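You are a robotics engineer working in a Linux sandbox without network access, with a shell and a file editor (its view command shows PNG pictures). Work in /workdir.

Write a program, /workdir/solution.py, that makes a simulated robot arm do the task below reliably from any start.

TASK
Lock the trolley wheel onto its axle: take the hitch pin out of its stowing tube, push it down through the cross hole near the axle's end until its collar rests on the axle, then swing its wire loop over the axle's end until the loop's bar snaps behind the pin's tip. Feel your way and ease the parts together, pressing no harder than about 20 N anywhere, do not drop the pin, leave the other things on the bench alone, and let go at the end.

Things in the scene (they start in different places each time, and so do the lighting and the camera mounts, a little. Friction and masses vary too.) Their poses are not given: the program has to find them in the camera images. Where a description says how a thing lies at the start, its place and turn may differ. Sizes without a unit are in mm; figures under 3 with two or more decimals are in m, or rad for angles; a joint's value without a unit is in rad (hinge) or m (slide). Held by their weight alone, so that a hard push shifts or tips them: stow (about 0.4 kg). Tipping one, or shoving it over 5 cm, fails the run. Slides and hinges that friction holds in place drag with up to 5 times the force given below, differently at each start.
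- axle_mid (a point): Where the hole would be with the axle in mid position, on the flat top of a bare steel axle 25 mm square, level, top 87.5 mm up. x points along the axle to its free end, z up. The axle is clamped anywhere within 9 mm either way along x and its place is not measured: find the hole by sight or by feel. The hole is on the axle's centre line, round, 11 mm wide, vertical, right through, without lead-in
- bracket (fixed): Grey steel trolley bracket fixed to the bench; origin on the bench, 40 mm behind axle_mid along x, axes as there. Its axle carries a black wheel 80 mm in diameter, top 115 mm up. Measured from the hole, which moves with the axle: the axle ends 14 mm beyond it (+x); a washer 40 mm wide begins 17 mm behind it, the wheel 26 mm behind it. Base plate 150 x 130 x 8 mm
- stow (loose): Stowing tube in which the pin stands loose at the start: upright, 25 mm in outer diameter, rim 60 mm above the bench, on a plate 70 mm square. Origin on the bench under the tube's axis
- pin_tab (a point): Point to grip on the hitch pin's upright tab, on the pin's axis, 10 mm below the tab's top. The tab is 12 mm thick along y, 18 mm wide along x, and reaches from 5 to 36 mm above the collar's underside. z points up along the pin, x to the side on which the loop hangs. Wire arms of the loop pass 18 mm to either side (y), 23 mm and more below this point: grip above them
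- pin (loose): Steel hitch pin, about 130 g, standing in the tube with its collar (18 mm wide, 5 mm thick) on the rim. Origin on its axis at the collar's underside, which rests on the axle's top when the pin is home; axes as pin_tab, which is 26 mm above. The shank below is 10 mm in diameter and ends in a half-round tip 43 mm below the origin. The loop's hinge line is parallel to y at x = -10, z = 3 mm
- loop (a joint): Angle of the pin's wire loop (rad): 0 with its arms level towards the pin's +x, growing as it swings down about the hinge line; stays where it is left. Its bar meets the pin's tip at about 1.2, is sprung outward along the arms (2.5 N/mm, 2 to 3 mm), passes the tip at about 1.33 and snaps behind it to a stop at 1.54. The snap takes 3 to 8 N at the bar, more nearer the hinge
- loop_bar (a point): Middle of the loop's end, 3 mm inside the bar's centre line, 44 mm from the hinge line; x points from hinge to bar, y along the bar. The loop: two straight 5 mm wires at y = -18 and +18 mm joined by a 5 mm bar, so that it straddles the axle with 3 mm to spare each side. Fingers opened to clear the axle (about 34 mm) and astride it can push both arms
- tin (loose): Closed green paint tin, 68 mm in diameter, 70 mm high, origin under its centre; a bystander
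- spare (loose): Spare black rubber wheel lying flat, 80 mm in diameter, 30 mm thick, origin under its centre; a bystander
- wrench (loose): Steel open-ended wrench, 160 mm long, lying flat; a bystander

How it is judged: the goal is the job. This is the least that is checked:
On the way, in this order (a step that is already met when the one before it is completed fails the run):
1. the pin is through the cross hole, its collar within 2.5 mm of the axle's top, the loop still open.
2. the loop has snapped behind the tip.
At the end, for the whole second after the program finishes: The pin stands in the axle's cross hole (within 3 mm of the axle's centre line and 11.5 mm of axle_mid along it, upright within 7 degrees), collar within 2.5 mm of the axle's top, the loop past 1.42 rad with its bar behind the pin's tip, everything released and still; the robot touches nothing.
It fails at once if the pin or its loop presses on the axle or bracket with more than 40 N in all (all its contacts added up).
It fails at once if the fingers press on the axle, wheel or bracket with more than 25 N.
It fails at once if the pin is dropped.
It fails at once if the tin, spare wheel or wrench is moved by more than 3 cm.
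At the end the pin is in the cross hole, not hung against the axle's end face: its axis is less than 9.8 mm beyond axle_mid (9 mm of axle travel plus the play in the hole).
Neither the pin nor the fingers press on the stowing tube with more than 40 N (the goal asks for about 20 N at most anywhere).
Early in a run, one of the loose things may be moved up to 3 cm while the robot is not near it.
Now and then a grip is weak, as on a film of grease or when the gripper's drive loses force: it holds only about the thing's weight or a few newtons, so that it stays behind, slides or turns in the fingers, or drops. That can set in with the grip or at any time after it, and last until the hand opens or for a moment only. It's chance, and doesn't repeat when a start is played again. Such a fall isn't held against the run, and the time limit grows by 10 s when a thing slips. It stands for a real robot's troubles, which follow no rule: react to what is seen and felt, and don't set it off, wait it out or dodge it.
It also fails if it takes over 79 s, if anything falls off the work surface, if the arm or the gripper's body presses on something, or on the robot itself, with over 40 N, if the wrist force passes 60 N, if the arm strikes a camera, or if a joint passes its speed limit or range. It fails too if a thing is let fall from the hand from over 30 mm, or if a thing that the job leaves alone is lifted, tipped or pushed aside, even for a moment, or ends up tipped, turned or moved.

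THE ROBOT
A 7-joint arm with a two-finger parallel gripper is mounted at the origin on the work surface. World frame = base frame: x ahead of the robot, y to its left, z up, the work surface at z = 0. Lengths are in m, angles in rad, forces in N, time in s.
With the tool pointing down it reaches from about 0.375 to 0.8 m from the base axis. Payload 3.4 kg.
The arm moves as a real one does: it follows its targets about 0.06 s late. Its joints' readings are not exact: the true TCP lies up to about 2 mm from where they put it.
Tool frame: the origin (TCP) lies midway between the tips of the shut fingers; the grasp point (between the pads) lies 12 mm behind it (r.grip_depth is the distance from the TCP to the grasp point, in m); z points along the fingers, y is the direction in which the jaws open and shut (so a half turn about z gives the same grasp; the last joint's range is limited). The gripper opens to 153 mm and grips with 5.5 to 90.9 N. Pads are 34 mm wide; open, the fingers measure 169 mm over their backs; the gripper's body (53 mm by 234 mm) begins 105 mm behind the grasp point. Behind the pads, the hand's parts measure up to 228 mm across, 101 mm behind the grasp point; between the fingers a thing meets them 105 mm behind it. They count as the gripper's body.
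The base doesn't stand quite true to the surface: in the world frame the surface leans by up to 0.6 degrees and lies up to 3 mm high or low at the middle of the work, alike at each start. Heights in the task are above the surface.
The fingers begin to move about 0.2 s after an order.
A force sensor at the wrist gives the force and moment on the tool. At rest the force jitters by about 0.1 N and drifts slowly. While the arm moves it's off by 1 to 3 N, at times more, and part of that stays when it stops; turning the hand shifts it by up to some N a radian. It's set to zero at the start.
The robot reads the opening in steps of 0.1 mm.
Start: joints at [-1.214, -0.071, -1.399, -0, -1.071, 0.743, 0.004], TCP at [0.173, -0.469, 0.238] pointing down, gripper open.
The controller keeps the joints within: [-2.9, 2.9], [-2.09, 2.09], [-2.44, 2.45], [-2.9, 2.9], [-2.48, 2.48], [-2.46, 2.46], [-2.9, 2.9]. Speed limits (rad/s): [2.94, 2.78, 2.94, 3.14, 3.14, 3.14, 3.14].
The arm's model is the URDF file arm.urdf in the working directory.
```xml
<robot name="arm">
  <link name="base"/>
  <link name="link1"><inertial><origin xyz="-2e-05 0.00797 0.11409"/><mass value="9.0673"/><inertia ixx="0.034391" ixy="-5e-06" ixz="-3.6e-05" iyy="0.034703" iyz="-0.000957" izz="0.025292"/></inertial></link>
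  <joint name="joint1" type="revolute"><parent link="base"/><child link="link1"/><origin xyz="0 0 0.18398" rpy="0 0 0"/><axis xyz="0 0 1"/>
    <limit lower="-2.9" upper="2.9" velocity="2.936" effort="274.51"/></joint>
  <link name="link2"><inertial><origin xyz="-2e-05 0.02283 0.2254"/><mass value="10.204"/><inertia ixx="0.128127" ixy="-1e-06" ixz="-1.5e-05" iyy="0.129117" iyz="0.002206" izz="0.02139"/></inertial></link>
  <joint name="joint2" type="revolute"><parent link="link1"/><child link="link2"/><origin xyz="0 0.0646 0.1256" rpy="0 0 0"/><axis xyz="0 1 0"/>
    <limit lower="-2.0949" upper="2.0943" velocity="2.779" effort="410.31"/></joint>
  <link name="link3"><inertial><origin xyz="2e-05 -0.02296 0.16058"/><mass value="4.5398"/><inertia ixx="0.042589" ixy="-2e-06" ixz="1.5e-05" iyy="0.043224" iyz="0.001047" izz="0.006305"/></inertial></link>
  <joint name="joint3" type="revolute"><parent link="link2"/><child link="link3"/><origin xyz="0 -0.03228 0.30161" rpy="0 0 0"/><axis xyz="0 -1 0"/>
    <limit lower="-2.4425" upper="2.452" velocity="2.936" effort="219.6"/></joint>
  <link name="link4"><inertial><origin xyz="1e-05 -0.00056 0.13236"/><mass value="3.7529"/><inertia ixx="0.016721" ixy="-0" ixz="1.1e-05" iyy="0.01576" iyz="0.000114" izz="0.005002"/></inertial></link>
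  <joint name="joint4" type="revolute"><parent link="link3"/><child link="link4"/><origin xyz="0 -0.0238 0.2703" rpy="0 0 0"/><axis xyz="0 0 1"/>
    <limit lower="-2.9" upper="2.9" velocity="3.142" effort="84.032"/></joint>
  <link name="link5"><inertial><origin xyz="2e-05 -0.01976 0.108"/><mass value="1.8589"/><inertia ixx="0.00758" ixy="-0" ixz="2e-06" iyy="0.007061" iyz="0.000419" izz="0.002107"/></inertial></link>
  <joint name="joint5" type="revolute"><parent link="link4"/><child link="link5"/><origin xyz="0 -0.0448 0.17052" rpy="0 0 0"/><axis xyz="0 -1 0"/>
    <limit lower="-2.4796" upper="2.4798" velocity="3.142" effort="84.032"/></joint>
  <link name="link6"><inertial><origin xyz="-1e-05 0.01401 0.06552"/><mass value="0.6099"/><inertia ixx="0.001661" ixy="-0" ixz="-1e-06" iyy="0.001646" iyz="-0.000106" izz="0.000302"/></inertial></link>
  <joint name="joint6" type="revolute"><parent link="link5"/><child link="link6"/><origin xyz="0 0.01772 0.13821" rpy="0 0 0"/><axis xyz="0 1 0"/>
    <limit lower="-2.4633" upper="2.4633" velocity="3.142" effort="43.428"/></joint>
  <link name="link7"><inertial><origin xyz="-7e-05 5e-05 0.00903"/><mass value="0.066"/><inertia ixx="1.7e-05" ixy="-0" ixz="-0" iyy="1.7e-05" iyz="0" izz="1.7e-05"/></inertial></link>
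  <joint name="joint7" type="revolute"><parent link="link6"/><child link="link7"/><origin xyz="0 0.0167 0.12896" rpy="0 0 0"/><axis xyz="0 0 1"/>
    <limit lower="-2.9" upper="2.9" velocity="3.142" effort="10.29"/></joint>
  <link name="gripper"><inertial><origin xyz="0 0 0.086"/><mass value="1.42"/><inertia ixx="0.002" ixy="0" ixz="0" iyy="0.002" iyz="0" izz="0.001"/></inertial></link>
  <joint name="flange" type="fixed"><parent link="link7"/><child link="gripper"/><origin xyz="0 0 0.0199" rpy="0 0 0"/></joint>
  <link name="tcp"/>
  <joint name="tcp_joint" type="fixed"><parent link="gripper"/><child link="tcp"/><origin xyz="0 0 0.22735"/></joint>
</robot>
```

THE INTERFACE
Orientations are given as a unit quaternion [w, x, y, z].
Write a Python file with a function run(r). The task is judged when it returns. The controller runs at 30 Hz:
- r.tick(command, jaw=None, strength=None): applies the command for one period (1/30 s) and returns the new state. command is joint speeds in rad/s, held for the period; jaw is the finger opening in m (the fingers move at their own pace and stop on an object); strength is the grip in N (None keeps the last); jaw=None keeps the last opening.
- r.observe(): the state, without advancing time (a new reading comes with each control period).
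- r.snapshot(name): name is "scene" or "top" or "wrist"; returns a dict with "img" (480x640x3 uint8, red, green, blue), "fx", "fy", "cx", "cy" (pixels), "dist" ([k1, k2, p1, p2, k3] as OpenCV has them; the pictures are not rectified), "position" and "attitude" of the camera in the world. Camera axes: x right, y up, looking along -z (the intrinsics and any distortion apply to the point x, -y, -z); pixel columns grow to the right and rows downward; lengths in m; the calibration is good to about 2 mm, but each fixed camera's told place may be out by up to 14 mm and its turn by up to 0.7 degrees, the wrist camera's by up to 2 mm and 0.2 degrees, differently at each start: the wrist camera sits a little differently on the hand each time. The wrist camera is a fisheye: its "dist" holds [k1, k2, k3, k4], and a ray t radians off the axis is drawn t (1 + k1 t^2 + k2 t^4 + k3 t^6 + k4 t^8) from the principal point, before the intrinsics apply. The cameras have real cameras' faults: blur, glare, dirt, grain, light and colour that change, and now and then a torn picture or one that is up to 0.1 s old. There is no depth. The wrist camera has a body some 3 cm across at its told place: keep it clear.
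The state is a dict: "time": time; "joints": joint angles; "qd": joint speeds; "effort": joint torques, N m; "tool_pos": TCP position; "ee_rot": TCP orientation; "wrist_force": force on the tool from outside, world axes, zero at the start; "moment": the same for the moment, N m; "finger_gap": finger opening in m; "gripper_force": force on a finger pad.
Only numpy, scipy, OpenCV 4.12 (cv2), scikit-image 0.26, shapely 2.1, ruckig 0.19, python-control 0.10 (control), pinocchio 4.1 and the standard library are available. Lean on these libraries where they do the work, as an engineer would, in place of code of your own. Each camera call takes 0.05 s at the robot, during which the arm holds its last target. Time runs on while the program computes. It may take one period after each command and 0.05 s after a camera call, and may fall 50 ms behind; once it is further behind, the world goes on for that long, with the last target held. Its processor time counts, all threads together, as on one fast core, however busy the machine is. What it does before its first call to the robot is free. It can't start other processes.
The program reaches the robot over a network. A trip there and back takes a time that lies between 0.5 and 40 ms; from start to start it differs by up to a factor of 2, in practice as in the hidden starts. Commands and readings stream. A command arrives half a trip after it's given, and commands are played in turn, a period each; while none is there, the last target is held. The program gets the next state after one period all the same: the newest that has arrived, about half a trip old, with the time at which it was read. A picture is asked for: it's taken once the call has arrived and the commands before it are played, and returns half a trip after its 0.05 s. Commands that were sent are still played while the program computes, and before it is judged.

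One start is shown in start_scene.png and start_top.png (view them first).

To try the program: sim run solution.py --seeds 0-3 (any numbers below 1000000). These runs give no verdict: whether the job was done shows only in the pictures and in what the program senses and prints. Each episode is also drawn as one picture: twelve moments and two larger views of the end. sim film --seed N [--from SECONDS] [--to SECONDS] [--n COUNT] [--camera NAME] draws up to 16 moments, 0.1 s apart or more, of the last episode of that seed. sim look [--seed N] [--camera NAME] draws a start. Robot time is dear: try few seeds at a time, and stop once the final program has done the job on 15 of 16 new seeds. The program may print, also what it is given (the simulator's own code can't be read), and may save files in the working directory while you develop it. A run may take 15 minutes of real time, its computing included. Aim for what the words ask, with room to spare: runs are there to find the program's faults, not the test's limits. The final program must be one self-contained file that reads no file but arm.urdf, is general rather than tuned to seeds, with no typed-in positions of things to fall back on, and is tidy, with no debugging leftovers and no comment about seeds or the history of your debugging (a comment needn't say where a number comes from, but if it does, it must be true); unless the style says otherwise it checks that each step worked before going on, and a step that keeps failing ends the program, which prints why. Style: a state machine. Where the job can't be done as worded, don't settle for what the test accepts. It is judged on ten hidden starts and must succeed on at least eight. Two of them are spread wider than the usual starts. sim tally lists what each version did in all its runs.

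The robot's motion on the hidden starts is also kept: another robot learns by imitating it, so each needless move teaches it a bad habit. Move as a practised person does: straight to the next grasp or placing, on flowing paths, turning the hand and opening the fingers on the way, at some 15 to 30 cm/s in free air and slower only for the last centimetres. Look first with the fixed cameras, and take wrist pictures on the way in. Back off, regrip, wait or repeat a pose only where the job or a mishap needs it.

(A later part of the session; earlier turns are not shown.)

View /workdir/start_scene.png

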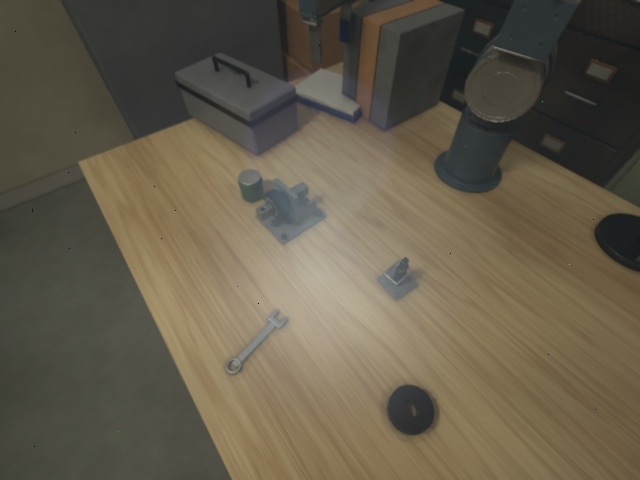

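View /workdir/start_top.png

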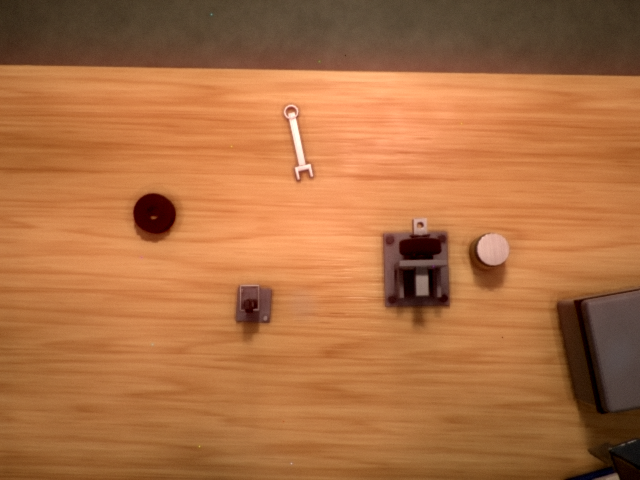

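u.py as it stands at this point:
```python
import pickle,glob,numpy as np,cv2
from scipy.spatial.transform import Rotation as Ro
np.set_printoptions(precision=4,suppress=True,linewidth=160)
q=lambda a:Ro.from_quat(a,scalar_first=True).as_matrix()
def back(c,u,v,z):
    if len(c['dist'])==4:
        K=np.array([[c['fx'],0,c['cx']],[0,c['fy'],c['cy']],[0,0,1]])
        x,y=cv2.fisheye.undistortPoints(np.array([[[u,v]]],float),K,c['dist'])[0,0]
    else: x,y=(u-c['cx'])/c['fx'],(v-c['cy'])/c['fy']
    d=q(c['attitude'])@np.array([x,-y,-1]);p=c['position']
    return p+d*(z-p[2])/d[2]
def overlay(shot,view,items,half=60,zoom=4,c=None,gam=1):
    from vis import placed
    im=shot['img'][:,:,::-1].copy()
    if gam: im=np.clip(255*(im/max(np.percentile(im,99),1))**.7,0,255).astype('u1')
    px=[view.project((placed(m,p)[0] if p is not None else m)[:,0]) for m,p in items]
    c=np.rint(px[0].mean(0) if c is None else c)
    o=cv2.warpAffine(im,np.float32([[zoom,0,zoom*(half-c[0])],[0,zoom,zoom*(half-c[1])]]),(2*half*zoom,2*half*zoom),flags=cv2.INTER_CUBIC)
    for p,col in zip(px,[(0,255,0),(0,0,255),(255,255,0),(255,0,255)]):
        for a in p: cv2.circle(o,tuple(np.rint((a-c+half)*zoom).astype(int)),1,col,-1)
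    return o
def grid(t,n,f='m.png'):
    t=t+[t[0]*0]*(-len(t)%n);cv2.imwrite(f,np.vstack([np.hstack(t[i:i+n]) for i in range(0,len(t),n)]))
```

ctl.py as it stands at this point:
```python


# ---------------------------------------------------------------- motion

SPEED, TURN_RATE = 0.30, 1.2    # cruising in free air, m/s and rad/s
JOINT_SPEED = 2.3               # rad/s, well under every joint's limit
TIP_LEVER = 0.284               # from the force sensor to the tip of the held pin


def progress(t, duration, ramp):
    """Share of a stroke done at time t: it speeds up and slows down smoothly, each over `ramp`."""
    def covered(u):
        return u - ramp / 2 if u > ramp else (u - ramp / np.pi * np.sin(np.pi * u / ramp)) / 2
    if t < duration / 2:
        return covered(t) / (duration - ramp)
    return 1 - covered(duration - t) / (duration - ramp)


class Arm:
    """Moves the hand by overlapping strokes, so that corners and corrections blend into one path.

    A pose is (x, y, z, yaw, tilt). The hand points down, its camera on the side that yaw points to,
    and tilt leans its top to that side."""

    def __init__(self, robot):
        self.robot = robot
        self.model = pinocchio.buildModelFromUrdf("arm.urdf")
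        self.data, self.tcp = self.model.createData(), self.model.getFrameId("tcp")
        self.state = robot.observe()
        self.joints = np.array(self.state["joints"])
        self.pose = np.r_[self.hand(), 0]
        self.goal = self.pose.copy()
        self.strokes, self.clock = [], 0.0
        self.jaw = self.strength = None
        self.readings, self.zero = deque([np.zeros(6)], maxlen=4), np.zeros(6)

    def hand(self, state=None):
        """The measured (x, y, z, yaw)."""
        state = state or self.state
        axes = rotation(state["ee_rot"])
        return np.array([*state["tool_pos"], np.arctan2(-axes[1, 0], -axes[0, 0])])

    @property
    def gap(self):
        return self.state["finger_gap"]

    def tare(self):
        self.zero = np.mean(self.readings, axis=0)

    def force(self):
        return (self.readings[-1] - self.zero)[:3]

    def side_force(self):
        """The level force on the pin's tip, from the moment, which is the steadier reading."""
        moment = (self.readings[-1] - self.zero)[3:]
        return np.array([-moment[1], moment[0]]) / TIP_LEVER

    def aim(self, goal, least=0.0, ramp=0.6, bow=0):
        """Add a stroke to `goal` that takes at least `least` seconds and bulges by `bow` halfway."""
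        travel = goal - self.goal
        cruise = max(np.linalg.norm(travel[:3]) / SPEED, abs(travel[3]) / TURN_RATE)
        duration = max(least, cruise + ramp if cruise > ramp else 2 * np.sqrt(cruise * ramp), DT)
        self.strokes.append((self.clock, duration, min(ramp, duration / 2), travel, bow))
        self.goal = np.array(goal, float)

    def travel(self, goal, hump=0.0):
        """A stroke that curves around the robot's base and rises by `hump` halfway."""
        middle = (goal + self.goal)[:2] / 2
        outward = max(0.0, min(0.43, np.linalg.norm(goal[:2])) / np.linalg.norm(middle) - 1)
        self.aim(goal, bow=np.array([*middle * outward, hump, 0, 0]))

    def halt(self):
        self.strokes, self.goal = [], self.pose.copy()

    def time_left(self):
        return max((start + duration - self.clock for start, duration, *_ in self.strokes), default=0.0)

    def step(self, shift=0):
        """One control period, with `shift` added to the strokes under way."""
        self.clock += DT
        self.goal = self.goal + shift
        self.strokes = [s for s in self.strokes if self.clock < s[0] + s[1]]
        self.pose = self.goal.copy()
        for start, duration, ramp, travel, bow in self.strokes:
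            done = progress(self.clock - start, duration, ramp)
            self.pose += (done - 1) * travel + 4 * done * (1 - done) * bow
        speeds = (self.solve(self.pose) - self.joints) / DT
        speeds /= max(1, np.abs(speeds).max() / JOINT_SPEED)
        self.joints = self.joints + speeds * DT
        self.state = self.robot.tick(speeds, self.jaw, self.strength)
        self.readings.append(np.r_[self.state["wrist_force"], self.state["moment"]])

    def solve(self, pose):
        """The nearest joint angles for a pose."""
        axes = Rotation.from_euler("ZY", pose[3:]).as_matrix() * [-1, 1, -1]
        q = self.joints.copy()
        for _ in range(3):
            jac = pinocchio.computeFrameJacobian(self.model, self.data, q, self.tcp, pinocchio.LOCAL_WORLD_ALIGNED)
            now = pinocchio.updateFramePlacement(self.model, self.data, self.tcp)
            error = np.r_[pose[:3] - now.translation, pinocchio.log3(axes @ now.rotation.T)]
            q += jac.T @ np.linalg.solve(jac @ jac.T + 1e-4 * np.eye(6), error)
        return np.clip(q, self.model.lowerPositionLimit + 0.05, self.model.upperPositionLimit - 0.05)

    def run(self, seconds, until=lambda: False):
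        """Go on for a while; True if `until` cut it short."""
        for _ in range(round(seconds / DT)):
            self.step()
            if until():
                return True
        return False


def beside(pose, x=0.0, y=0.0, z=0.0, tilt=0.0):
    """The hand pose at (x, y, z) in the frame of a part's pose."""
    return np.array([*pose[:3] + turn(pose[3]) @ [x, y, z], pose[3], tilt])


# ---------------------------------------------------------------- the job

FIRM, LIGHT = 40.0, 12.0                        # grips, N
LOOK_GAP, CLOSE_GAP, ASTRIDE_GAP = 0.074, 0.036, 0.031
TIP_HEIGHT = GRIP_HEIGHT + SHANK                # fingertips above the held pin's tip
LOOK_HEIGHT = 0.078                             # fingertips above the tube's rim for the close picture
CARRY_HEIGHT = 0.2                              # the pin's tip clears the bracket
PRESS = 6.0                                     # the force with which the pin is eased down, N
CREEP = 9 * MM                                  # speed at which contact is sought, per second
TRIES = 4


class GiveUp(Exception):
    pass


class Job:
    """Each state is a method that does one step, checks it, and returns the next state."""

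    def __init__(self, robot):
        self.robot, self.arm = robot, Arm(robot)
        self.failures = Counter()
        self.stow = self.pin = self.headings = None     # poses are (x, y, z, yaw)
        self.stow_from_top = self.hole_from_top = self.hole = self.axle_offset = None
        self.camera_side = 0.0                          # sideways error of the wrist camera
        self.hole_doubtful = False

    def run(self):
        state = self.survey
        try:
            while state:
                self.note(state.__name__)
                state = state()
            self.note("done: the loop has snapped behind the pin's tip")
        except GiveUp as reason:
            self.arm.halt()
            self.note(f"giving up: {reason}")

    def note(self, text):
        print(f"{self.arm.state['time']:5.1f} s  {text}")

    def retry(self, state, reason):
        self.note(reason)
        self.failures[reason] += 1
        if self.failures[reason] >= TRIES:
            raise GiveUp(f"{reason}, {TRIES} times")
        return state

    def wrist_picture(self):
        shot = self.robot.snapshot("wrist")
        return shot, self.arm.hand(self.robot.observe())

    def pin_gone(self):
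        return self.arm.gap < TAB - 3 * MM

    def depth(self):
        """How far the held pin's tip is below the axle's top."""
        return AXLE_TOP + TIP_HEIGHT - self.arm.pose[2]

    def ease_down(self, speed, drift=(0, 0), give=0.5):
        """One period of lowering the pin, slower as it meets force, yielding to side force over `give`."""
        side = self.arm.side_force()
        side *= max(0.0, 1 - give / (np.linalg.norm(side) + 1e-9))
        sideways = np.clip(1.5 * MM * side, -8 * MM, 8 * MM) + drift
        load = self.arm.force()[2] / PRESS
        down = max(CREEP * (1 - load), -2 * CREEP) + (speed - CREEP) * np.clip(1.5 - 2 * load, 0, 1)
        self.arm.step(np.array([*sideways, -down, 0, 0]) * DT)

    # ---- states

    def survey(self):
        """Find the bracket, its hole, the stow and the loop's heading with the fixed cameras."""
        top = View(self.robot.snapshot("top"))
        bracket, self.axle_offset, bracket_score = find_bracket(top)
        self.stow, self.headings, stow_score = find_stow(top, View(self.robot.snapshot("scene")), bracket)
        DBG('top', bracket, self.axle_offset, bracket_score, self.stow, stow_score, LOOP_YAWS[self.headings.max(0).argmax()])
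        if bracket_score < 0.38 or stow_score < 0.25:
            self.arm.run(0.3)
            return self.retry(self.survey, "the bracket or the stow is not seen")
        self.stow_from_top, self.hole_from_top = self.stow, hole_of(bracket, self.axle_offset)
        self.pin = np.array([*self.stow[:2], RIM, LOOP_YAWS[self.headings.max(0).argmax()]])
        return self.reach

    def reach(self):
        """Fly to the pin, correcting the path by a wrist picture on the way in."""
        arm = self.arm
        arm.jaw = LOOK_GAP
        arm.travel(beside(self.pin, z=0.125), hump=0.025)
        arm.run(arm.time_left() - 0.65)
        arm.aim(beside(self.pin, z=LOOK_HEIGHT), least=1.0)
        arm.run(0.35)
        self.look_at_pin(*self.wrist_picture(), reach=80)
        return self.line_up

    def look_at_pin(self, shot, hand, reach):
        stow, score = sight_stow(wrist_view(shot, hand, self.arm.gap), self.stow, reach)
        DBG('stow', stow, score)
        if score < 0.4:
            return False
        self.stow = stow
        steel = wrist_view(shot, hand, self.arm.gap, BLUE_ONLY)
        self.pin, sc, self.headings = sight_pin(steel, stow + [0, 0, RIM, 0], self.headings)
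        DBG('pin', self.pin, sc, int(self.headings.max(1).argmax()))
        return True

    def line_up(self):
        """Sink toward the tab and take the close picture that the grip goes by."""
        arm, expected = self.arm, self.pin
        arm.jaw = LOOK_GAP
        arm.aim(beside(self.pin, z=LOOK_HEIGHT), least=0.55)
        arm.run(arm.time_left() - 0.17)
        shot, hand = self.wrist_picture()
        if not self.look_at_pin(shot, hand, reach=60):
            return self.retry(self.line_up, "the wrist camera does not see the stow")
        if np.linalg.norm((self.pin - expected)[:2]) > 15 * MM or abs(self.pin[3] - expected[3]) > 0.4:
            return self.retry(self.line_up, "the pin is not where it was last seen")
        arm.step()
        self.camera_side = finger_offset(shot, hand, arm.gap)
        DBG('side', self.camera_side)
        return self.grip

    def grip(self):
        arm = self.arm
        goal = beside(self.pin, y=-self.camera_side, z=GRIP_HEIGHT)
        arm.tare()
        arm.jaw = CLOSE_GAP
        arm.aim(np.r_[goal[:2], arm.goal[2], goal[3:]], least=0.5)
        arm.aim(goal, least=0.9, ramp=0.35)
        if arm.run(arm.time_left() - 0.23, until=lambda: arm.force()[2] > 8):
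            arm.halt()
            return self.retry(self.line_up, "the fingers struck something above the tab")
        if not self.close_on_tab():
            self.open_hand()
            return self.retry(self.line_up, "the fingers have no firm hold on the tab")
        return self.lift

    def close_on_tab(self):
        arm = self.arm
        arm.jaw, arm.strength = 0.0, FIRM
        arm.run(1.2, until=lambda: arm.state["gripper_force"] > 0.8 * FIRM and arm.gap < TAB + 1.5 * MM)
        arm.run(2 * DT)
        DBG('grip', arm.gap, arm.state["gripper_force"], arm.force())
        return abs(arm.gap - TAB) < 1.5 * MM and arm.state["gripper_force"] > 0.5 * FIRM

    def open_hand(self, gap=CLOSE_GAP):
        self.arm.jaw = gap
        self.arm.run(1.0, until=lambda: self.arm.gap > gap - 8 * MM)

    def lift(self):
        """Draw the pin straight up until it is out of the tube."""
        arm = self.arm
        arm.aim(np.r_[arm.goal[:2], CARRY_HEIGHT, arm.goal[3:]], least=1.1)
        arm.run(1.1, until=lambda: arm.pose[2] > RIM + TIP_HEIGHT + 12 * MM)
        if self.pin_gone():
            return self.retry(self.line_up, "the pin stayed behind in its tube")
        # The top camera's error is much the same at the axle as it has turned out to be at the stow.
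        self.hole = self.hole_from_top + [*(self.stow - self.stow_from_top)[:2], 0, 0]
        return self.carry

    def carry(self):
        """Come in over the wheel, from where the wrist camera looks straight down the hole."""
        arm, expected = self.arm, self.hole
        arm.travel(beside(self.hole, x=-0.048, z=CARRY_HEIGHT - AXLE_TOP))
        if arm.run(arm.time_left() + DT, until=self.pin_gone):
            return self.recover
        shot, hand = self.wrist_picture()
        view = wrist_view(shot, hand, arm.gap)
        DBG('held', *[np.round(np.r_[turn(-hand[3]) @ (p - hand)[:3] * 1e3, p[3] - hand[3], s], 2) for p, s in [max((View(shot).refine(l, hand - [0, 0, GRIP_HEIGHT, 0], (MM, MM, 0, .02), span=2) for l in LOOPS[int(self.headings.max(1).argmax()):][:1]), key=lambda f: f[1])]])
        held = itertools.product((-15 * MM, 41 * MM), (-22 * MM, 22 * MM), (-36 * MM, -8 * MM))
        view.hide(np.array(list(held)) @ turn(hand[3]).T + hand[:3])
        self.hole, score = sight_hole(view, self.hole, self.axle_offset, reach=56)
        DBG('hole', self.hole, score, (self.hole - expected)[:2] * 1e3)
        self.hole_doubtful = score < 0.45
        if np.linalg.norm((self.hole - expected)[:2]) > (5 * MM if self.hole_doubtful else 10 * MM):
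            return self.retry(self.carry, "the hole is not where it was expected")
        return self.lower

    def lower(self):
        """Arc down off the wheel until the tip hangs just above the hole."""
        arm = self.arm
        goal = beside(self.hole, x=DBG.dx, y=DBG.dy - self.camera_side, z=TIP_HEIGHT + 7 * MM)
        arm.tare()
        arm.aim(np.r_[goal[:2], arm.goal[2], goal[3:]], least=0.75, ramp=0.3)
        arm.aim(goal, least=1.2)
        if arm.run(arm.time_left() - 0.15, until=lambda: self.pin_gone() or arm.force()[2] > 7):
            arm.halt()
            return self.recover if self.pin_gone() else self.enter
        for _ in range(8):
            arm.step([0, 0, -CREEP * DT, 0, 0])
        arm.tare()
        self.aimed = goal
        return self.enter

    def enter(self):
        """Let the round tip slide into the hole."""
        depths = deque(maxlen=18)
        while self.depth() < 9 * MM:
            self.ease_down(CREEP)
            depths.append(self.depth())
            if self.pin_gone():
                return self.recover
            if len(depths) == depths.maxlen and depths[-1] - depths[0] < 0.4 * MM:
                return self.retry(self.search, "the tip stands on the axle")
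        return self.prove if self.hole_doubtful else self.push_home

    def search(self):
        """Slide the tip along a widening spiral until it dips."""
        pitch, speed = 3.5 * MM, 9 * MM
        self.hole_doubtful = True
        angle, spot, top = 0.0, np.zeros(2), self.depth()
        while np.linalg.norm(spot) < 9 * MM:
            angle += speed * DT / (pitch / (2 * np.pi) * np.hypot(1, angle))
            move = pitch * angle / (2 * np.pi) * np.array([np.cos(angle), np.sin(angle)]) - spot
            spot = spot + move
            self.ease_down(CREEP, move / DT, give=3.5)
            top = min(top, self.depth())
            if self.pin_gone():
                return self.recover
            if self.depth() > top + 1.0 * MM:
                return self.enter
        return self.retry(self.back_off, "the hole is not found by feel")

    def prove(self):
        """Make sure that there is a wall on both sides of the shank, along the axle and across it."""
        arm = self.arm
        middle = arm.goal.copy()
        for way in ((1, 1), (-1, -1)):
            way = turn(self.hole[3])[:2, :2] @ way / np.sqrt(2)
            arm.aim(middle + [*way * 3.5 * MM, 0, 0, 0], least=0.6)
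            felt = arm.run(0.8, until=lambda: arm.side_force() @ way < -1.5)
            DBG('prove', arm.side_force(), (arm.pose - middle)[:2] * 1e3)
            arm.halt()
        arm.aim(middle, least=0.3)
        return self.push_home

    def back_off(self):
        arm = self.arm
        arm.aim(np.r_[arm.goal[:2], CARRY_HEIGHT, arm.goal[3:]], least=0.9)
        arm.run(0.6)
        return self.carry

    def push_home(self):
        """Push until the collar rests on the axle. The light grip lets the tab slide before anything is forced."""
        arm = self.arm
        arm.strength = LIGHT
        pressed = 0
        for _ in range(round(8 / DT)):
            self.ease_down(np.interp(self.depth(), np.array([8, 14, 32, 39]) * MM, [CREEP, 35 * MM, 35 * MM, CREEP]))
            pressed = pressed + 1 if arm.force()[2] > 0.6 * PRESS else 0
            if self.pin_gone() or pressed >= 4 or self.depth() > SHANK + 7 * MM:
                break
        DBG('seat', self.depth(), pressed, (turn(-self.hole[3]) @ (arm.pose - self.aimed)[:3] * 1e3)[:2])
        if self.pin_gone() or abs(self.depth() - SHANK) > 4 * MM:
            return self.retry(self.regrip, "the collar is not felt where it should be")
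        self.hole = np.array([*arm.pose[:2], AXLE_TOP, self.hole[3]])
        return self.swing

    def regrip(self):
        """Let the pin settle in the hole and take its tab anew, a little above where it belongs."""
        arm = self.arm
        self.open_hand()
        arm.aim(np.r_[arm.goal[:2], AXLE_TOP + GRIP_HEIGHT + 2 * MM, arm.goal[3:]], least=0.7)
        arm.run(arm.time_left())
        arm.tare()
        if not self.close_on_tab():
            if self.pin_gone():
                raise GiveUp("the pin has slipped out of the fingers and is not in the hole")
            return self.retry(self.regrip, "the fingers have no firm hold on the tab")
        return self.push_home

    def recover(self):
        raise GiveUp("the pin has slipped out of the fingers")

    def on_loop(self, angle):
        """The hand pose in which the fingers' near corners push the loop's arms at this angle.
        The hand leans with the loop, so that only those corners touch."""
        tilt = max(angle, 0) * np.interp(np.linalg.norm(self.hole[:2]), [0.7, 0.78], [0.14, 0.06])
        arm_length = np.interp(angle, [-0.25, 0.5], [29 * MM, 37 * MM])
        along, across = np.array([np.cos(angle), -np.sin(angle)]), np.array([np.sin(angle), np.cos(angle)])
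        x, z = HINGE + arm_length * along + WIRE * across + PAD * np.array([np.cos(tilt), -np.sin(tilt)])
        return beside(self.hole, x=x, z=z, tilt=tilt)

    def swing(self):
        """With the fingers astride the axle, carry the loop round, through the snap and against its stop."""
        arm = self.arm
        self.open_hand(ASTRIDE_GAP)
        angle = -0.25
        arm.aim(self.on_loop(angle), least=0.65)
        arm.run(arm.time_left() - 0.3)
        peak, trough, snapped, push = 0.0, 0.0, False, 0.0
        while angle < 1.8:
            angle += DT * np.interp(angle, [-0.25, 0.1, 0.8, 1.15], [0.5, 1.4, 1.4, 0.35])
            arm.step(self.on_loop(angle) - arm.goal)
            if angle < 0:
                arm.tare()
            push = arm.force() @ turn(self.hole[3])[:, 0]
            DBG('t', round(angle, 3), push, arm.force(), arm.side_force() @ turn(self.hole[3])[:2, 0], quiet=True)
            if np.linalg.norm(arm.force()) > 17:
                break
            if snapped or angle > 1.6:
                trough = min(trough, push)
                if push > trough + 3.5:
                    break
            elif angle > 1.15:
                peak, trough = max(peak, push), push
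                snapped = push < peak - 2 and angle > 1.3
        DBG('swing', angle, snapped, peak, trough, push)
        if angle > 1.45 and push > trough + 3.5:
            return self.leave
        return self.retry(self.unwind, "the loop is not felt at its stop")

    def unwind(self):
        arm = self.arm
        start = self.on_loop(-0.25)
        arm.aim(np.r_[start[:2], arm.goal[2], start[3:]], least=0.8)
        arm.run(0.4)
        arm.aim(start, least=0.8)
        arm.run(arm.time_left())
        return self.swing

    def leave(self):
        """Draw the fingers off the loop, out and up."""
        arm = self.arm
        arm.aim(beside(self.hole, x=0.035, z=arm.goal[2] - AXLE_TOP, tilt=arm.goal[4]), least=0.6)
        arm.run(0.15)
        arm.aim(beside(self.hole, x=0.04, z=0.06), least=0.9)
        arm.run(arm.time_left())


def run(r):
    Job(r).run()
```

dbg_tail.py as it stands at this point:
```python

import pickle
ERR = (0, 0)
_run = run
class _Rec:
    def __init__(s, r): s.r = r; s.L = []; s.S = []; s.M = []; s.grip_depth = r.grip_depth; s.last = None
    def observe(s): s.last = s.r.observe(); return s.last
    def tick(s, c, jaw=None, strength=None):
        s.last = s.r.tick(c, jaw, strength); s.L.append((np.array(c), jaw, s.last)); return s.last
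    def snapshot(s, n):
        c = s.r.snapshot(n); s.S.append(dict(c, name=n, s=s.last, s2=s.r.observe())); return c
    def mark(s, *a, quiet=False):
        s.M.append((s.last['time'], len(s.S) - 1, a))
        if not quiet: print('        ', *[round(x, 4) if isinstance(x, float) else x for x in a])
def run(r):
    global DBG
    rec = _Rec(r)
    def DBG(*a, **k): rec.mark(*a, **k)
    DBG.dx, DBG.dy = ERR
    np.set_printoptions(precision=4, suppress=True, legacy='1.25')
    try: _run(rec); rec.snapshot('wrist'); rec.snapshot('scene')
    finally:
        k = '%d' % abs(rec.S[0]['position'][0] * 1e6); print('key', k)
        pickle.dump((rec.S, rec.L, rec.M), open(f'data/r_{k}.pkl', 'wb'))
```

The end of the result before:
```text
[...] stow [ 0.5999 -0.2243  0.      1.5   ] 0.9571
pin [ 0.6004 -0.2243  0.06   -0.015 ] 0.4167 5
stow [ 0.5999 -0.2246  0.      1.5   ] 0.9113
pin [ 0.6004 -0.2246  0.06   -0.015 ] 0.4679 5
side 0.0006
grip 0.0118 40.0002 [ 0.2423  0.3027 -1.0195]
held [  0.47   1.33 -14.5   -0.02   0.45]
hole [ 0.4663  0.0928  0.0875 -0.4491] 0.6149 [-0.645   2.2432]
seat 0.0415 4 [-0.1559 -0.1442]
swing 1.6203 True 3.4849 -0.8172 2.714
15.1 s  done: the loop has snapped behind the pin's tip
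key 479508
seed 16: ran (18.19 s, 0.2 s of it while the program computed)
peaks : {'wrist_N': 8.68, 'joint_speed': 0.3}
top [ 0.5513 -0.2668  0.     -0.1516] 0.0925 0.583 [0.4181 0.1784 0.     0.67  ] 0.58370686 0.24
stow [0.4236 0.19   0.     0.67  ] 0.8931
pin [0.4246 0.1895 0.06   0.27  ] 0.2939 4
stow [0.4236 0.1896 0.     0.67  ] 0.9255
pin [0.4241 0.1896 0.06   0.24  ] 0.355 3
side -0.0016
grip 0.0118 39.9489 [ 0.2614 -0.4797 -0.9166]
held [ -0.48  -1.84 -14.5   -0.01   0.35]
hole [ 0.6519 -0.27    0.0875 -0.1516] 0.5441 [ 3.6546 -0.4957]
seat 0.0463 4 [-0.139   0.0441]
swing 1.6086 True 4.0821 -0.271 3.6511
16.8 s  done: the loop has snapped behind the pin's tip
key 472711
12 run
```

```bash
cd /workdir; python - <<'E'
s=open('ctl.py').read()
def rep(a,b):
    global s
    assert s.count(a)==1,a
    s=s.replace(a,b)
def between(a,b,t):
    global s
    i=s.index(a);j=s.index(b,i);s=s[:i]+t+s[j:]
rep("        self.hole_doubtful = False\n","        self.aimed = None                               # the hand's pose over the hole, by sight\n        self.hole_doubtful = False\n")
rep('''        self.stow = stow
        steel = wrist_view(shot, hand, self.arm.gap, BLUE_ONLY)
''','''        self.stow = stow
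        self.arm.step()                                 # keeps the arm moving between the two fits
        steel = wrist_view(shot, hand, self.arm.gap, BLUE_ONLY)
''')
rep('''    def depth(self):''','''    def grip_weak(self):
        return self.arm.state["gripper_force"] < 0.5 * self.arm.strength

    def depth(self):''')
rep('''abs(arm.gap - TAB) < 1.5 * MM and arm.state["gripper_force"] > 0.5 * FIRM''','''abs(arm.gap - TAB) < 1.5 * MM and not self.grip_weak()''')
rep('''        if not self.close_on_tab():
            self.open_hand()
            return self.retry(self.line_up, "the fingers have no firm hold on the tab")
        return self.lift
''','''        return self.take

    def take(self):
        if self.close_on_tab():
            return self.lift
        next_state = self.take if abs(self.arm.gap - TAB) < 1.5 * MM else self.line_up
        self.open_hand()
        return self.retry(next_state, "the fingers have no firm hold on the tab")
''')
between("    def lift(self):","        # The top camera",'''    def lift(self):
        """Draw the pin straight up until it is out of the tube."""
        arm = self.arm
        arm.tare()
        arm.aim(np.r_[arm.goal[:2], CARRY_HEIGHT, arm.goal[3:]], least=1.1)
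        while arm.pose[2] < RIM + TIP_HEIGHT + 12 * MM:
            arm.step()
            if self.pin_gone():
                return self.retry(self.line_up, "the pin stayed behind in its tube")
            if self.grip_weak() and arm.pose[2] < RIM + GRIP_HEIGHT + 20 * MM:
                return self.retry(self.put_back, "the grip has lost its force")
''')
rep('''    def carry(self):''','''    def put_back(self):
        """Lower the pin, still in its tube, onto the rim and open the fingers for a fresh grip."""
        arm = self.arm
        arm.halt()
        while arm.pose[2] > RIM + GRIP_HEIGHT and arm.force()[2] < PRESS and not self.pin_gone():
            arm.step([0, 0, -2 * CREEP * DT, 0, 0])
        self.open_hand()
        return self.grip

    def carry(self):''')
rep("self.hole_doubtful = score < 0.45","self.hole_doubtful = score < 0.42")
between("    def lower(self):","    def search(self):",'''    def lower(self):
        """Arc down off the wheel. The last stretch is slow, in case the pin has slid down in the fingers."""
        arm = self.arm
        self.aimed = beside(self.hole, x=DBG.dx, y=DBG.dy - self.camera_side, z=TIP_HEIGHT)
        arm.tare()
        arm.aim(np.r_[self.aimed[:2], arm.goal[2], self.aimed[3:]], least=0.75, ramp=0.3)
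        arm.aim(arm.goal - [0, 0, 16 * MM, 0, 0], least=0.9)
        while self.depth() < -6 * MM:
            arm.step([0, 0, -22 * MM * DT, 0, 0])
            if self.pin_gone():
                return self.recover
            if arm.force()[2] > PRESS:
                arm.halt()
                return self.enter
        if np.linalg.norm(arm.force()) < 2.5:
            arm.tare()
        return self.enter

    def enter(self):
        """Let the round tip slide into the hole."""
        depths = deque(maxlen=18)
        while self.depth() < 9 * MM:
            self.ease_down(CREEP)
            depths.append(self.depth())
            if self.pin_gone():
                return self.recover
            if len(depths) == depths.maxlen and depths[-1] - depths[0] < 0.4 * MM:
                if self.tip_in_hole:
                    break
                return self.retry(self.search, "the tip stands on the axle")
        return self.prove if self.hole_doubtful else self.push_home

''')
s=s.replace('''                if self.tip_in_hole:
                    break
''','')
between("    def prove(self):","    def back_off",'''    def prove(self):
        """Make sure that the shank has a wall on both sides, and is not hanging beside the axle."""
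        arm = self.arm
        middle = arm.goal.copy()
        for way in np.array([[1, 1], [-1, -1]]) @ turn(self.hole[3])[:2, :2].T / np.sqrt(2):
            arm.aim(middle + [*way * 4 * MM, 0, 0, 0], least=0.7)
            felt = arm.run(0.9, until=lambda: arm.side_force() @ way < -1.2)
            DBG('prove', felt, arm.side_force(), (arm.pose - middle)[:2] * 1e3)
            arm.halt()
            if not felt:
                return self.retry(self.back_off, "the pin is beside the axle")
        arm.aim(middle, least=0.3)
        return self.push_home

''')
rep("np.array([8, 14, 32, 39])","np.array([8, 14, 31, 38])")
rep("self.depth() > SHANK + 7 * MM","self.depth() > SHANK + 10 * MM")
between("        if self.pin_gone() or abs(self.depth() - SHANK)","    def regrip",'''        if self.pin_gone() or not pressed:
            return self.retry(self.regrip, "the pin has slid in the fingers")
        if self.depth() < SHANK - 6 * MM:
            return self.retry(self.straighten, "the pin stops short")
        self.hole = np.array([*arm.pose[:2], AXLE_TOP, self.hole[3]])
        return self.swing

    def straighten(self):
        """A pin that has turned in the fingers binds: bring the hand over the hole to stand it upright."""
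        arm, start = self.arm, self.depth()
        for _ in range(round(2.5 / DT)):
            away = (self.aimed - arm.pose)[:2]
            if np.linalg.norm(away) < 1.5 * MM or self.pin_gone():
                break
            self.ease_down(CREEP, 7 * MM * away / np.linalg.norm(away), give=3.5)
        DBG('straight', start, self.depth(), away * 1e3)
        return self.push_home if self.depth() > start + 2 * MM else self.regrip

''')
between("    def regrip(self):","    def on_loop",'''    def regrip(self):
        """Let the pin settle in the hole and take its tab anew, a little above where it belongs."""
        arm = self.arm
        self.open_hand()
        arm.tare()
        arm.aim(np.r_[self.aimed[:2], AXLE_TOP + GRIP_HEIGHT + 4 * MM, self.aimed[3:]], least=1.0)
        if arm.run(arm.time_left(), until=lambda: arm.force()[2] > PRESS):
            arm.halt()
        if self.close_on_tab():
            return self.push_home
        if self.pin_gone():
            self.open_hand()
            raise GiveUp("the pin has slipped out of the fingers and is not in the hole")
        return self.retry(self.regrip, "the fingers have no firm hold on the tab")

    def recover(self):
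        """The pin has left the fingers. Over the tube or the hole it will have dropped in."""
        arm = self.arm
        here = arm.hand()[:2]
        arm.halt()
        if np.linalg.norm(here - self.pin[:2]) < 15 * MM:
            return self.retry(self.line_up, "the pin has slipped out over its tube")
        if self.aimed is not None and np.linalg.norm(here - self.aimed[:2]) < 10 * MM:
            return self.retry(self.regrip, "the pin has slipped out over the hole")
        raise GiveUp("the pin has slipped out of the fingers and fallen, and cannot be stood up again")

''')
rep("goal = beside(self.pin, y=-self.camera_side, z=GRIP_HEIGHT)","goal = beside(self.pin, y=-self.camera_side, z=GRIP_HEIGHT); goal = DBG.grip(goal)")
rep("        arm.aim(np.r_[goal[:2], arm.goal[2], goal[3:]], least=0.5)","        arm.aim(np.r_[goal[:2], arm.goal[2], goal[3:]], least=0.5)")
rep("        self.stow_from_top, self.hole_from_top =","        self.stow = self.stow + DBG.moved\n        self.stow_from_top, self.hole_from_top =")
open('ctl.py','w').write(s)
s=open('dbg_tail.py').read()
s=s.replace("    DBG.dx, DBG.dy = ERR\n","""    DBG.dx, DBG.dy = F.get('err', (0, 0)); DBG.moved = np.array(F.get('moved', [0, 0, 0, 0]))
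    def g(goal):
        t = F.pop('tilt', 0); return goal + [*(turn(goal[3]) @ [-.012 * t, 0, F.pop('high', 0)]), 0, t]
    DBG.grip = g
    note = Job.note
    def n(s, text):
        note(s, text)
        if text == F.get('at'): rec.t0 = rec.last['time']; F.pop('at')
    Job.note = n
""").replace("ERR = (0, 0)","F = FAULT")
s=s.replace("        s.last = s.r.tick(","""        t = s.last['time'] - getattr(s, 't0', 1e9) - F.get('after', 0)
        if 0 <= t < F.get('dur', 0): jaw = F.get('jaw', jaw); strength = F.get('strength', strength)
        s.last = s.r.tick(""")
open('dbg_tail.py','w').write(s)
E
cat > t.sh <<'E'
#!/bin/bash
# t.sh seeds fault
f=dbg$RANDOM.py; (cat vis.py ctl.py; echo "FAULT = dict($2)"; cat dbg_tail.py) > $f
echo "=== $2"; sim run $f --seeds $1 | grep -v -e printed -e '^ *\(top\|stow\|pin\|side\|held\|grip\) ' -e ' s  \(survey\|reach\|take\|lower\|swing\|leave\)$' -e '^[0-9]* run' | sed 's/^ *//; s/(forces.*limit)//' | cut -c1-170 | tr '\n' '|' | sed 's/|seed \([0-9]*:\)/\nseed \1/g'; echo; rm $f
E
chmod +x t.sh
./t.sh 6 "err=(.006,.003)"; ./t.sh 7 "high=.012"; ./t.sh 8 "tilt=-.13"; ./t.sh 9 "moved=[-.022,.02,0,0]"; ./t.sh 5 "moved=[-.03,0,0,0]"; ./t.sh 22 ""; ./t.sh 10 "at='lift',after=0,dur=.3,jaw=.013";  ./t.sh 13 "at='enter',after=.3,dur=.2,jaw=.014"
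python -c "
from u import *
for f in glob.glob('data/r_*'):
    S,L,M=pickle.load(open(f,'rb'));g=[s['gripper_force'] for c,j,s in L if j==0 and .011<s['finger_gap']<.0125]
    print(f[7:13],np.round(sorted(g)[2:5],1),end=' ')"
```

```text
=== err=(.006,.003)
seed 6: ran (18.77 s, 0.05 s of it while the program computed)|peaks : {'wrist_N': 11.37, 'joint_speed': 0.27}|2.1 s  line_up|2.7 s  grip|3.8 s  lift|4.3 s  carry|hole [ 0.5572  0.131   0.0875 -0.1141] 0.5632 [ 0.5815 -2.1098]|7.5 s  enter|8.7 s  the tip stands on the axle|8.7 s  search|9.2 s  enter|10.4 s  prove|prove True [-1.2181 -0.5202] [1.126  0.8945]|prove True [1.7537 1.3336] [-2.2996 -1.8267]|11.2 s  push_home|seat 0.0429 4 [-5.8635 -4.3162]|swing 1.6086 True 3.7195 -0.5428 2.9994|17.4 s  done: the loop has snapped behind the pin's tip|key 501196|seed 6 drawn, picture: /workdir/pics/film_54_6.png|
=== high=.012
seed 7: ran (18.95 s)|peaks : {'wrist_N': 20.98, 'joint_speed': 0.28}|2.9 s  line_up|3.5 s  grip|4.6 s  lift|5.1 s  carry|hole [ 0.4228 -0.1944  0.0875 -0.2741] 0.5347 [-1.0594 -1.1801]|8.6 s  enter|10.2 s  push_home|seat 0.0323 4 [-0.5637 -0.6958]|11.2 s  the pin stops short|11.2 s  straighten|straight 0.0323 0.0323 [0.731  0.5173]|11.2 s  regrip|12.9 s  push_home|seat 0.0395 4 [-0.3076 -0.8034]|swing 1.632 True 4.4388 -0.1408 3.5611|17.6 s  done: the loop has snapped behind the pin's tip|key 458169|seed 7 drawn, picture: /workdir/pics/film_55_7.png|
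=== tilt=-.13
seed 8: ran (20.47 s, 0.12 s of it while the program computed)|peaks : {'wrist_N': 9.23, 'joint_speed': 0.27}|1.9 s  line_up|2.5 s  grip|3.6 s  lift|4.1 s  carry|hole [0.4487 0.1596 0.0875 0.2825] 0.6384 [-3.4404 -0.1925]|7.6 s  enter|8.8 s  the tip stands on the axle|8.8 s  search|11.7 s  enter|12.3 s  the tip stands on the axle|12.3 s  search|15.2 s  enter|15.8 s  the tip stands on the axle|15.8 s  search|18.5 s  enter|19.1 s  the tip stands on the axle|19.1 s  giving up: the tip stands on the axle, 4 times|key 499419|seed 8 drawn, picture: /workdir/pics/film_56_8.png|
=== moved=[-.022,.02,0,0]
seed 9: ran (18.11 s, 0.13 s of it while the program computed)|peaks : {'wrist_N': 10.43, 'joint_speed': 0.36}|2.8 s  line_up|3.4 s  grip|4.5 s  lift|5.0 s  carry|hole [ 0.5852 -0.0239  0.0875  0.2675] 0.4774 [-18.969   20.7379]|6.2 s  the hole is not where it was expected|6.2 s  carry|hole [ 0.5846 -0.0239  0.0875  0.2675] 0.5694 [-0.5972 -0.0767]|8.3 s  enter|10.1 s  push_home|seat 0.0443 4 [0.6692 1.794 ]|swing 1.6903 True 5.0974 0.8797 5.153|16.7 s  done: the loop has snapped behind the pin's tip|key 483112|seed 9 drawn, picture: /workdir/pics/film_57_9.png|
=== moved=[-.03,0,0,0]
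seed 5: ran (17.67 s)|peaks : {'wrist_N': 9.02, 'joint_speed': 0.34}|2.6 s  line_up|3.2 s  grip|4.3 s  lift|4.9 s  carry|hole [ 0.5104 -0.232   0.0875 -0.2366] 0.2125 [-24.9161  -2.5859]|6.5 s  the hole is not where it was expected|6.5 s  carry|hole [ 0.5096 -0.2317  0.0875 -0.2366] 0.6198 [-0.8593  0.2613]|8.5 s  enter|10.3 s  push_home|seat 0.0376 4 [ 0.4092 -1.4453]|swing 1.737 True 6.2865 0.6319 4.7374|16.3 s  done: the loop has snapped behind the pin's tip|key 477516|seed 5 drawn, picture: /workdir/pics/film_58_5.png|
=== 
seed 22: ran (18.22 s, 0.07 s of it while the program computed)|peaks : {'wrist_N': 13.85, 'joint_speed': 0.28}|2.9 s  line_up|3.4 s  grip|4.5 s  lift|5.1 s  carry|hole [ 0.4583 -0.0471  0.0875  0.16  ] 0.2364 [3.2779 0.5495]|8.0 s  enter|9.7 s  prove|prove True [-0.6504 -2.261 ] [0.8419 1.1659]|prove True [1.2301 2.4934] [-1.9261 -2.6674]|10.4 s  push_home|seat 0.0433 4 [-0.6142 -0.9676]|swing 1.6553 True 4.9008 0.804 4.4616|16.8 s  done: the loop has snapped behind the pin's tip|key 466664|seed 22 drawn, picture: /workdir/pics/film_59_22.png|
=== at='lift',after=0,dur=.3,jaw=.013
seed 10: ran (18.92 s)|peaks : {'wrist_N': 31.09, 'joint_speed': 0.28}|2.0 s  line_up|2.6 s  grip|3.7 s  lift|3.9 s  the grip has lost its force|3.9 s  put_back|4.6 s  grip|5.7 s  lift|6.2 s  carry|hole [ 0.6961  0.1276  0.0875 -0.3741] 0.6127 [-1.7592  5.3262]|9.7 s  enter|11.4 s  push_home|seat 0.0429 4 [0.3881 0.0355]|swing 1.597 True 3.6993 -0.7836 2.7393|17.5 s  done: the loop has snapped behind the pin's tip|key 505115|seed 10 drawn, picture: /workdir/pics/film_60_10.png|
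=== at='enter',after=.3,dur=.2,jaw=.014
seed 13: ran (17.78 s)|peaks : {'wrist_N': 10.69, 'joint_speed': 0.32}|3.2 s  line_up|3.8 s  grip|4.9 s  lift|5.4 s  carry|hole [ 0.5339 -0.224   0.0875 -0.2516] 0.5868 [5.2441 0.5206]|9.1 s  enter|9.8 s  recover|9.8 s  the pin has slipped out over the hole|9.8 s  regrip|11.7 s  push_home|seat 0.04 4 [-0.359   0.7735]|swing 1.6436 True 4.4207 -0.2061 4.0323|16.4 s  done: the loop has snapped behind the pin's tip|key 501881|seed 13 drawn, picture: /workdir/pics/film_61_13.png|
483112 [12. 12. 12.] 497617 [12. 12. 12.] 479508 [12. 12. 12.] 482006 [12. 12. 12.] 470314 [12. 12. 12.] 482960 [12. 12. 12.] 501196 [12. 12. 12.] 477516 [12. 12. 12.] 501881 [12. 12. 12.] 494100 [12. 12. 12.] 472711 [12. 12. 12.] 466169 [12. 12. 12.] 458169 [12. 12. 12.] 490779 [39.9 39.9 39.9] 466664 [12. 12. 12.] 505115 [12. 12. 12.] 499419 [40. 40. 40.] 463473 [12. 12. 12.]
```

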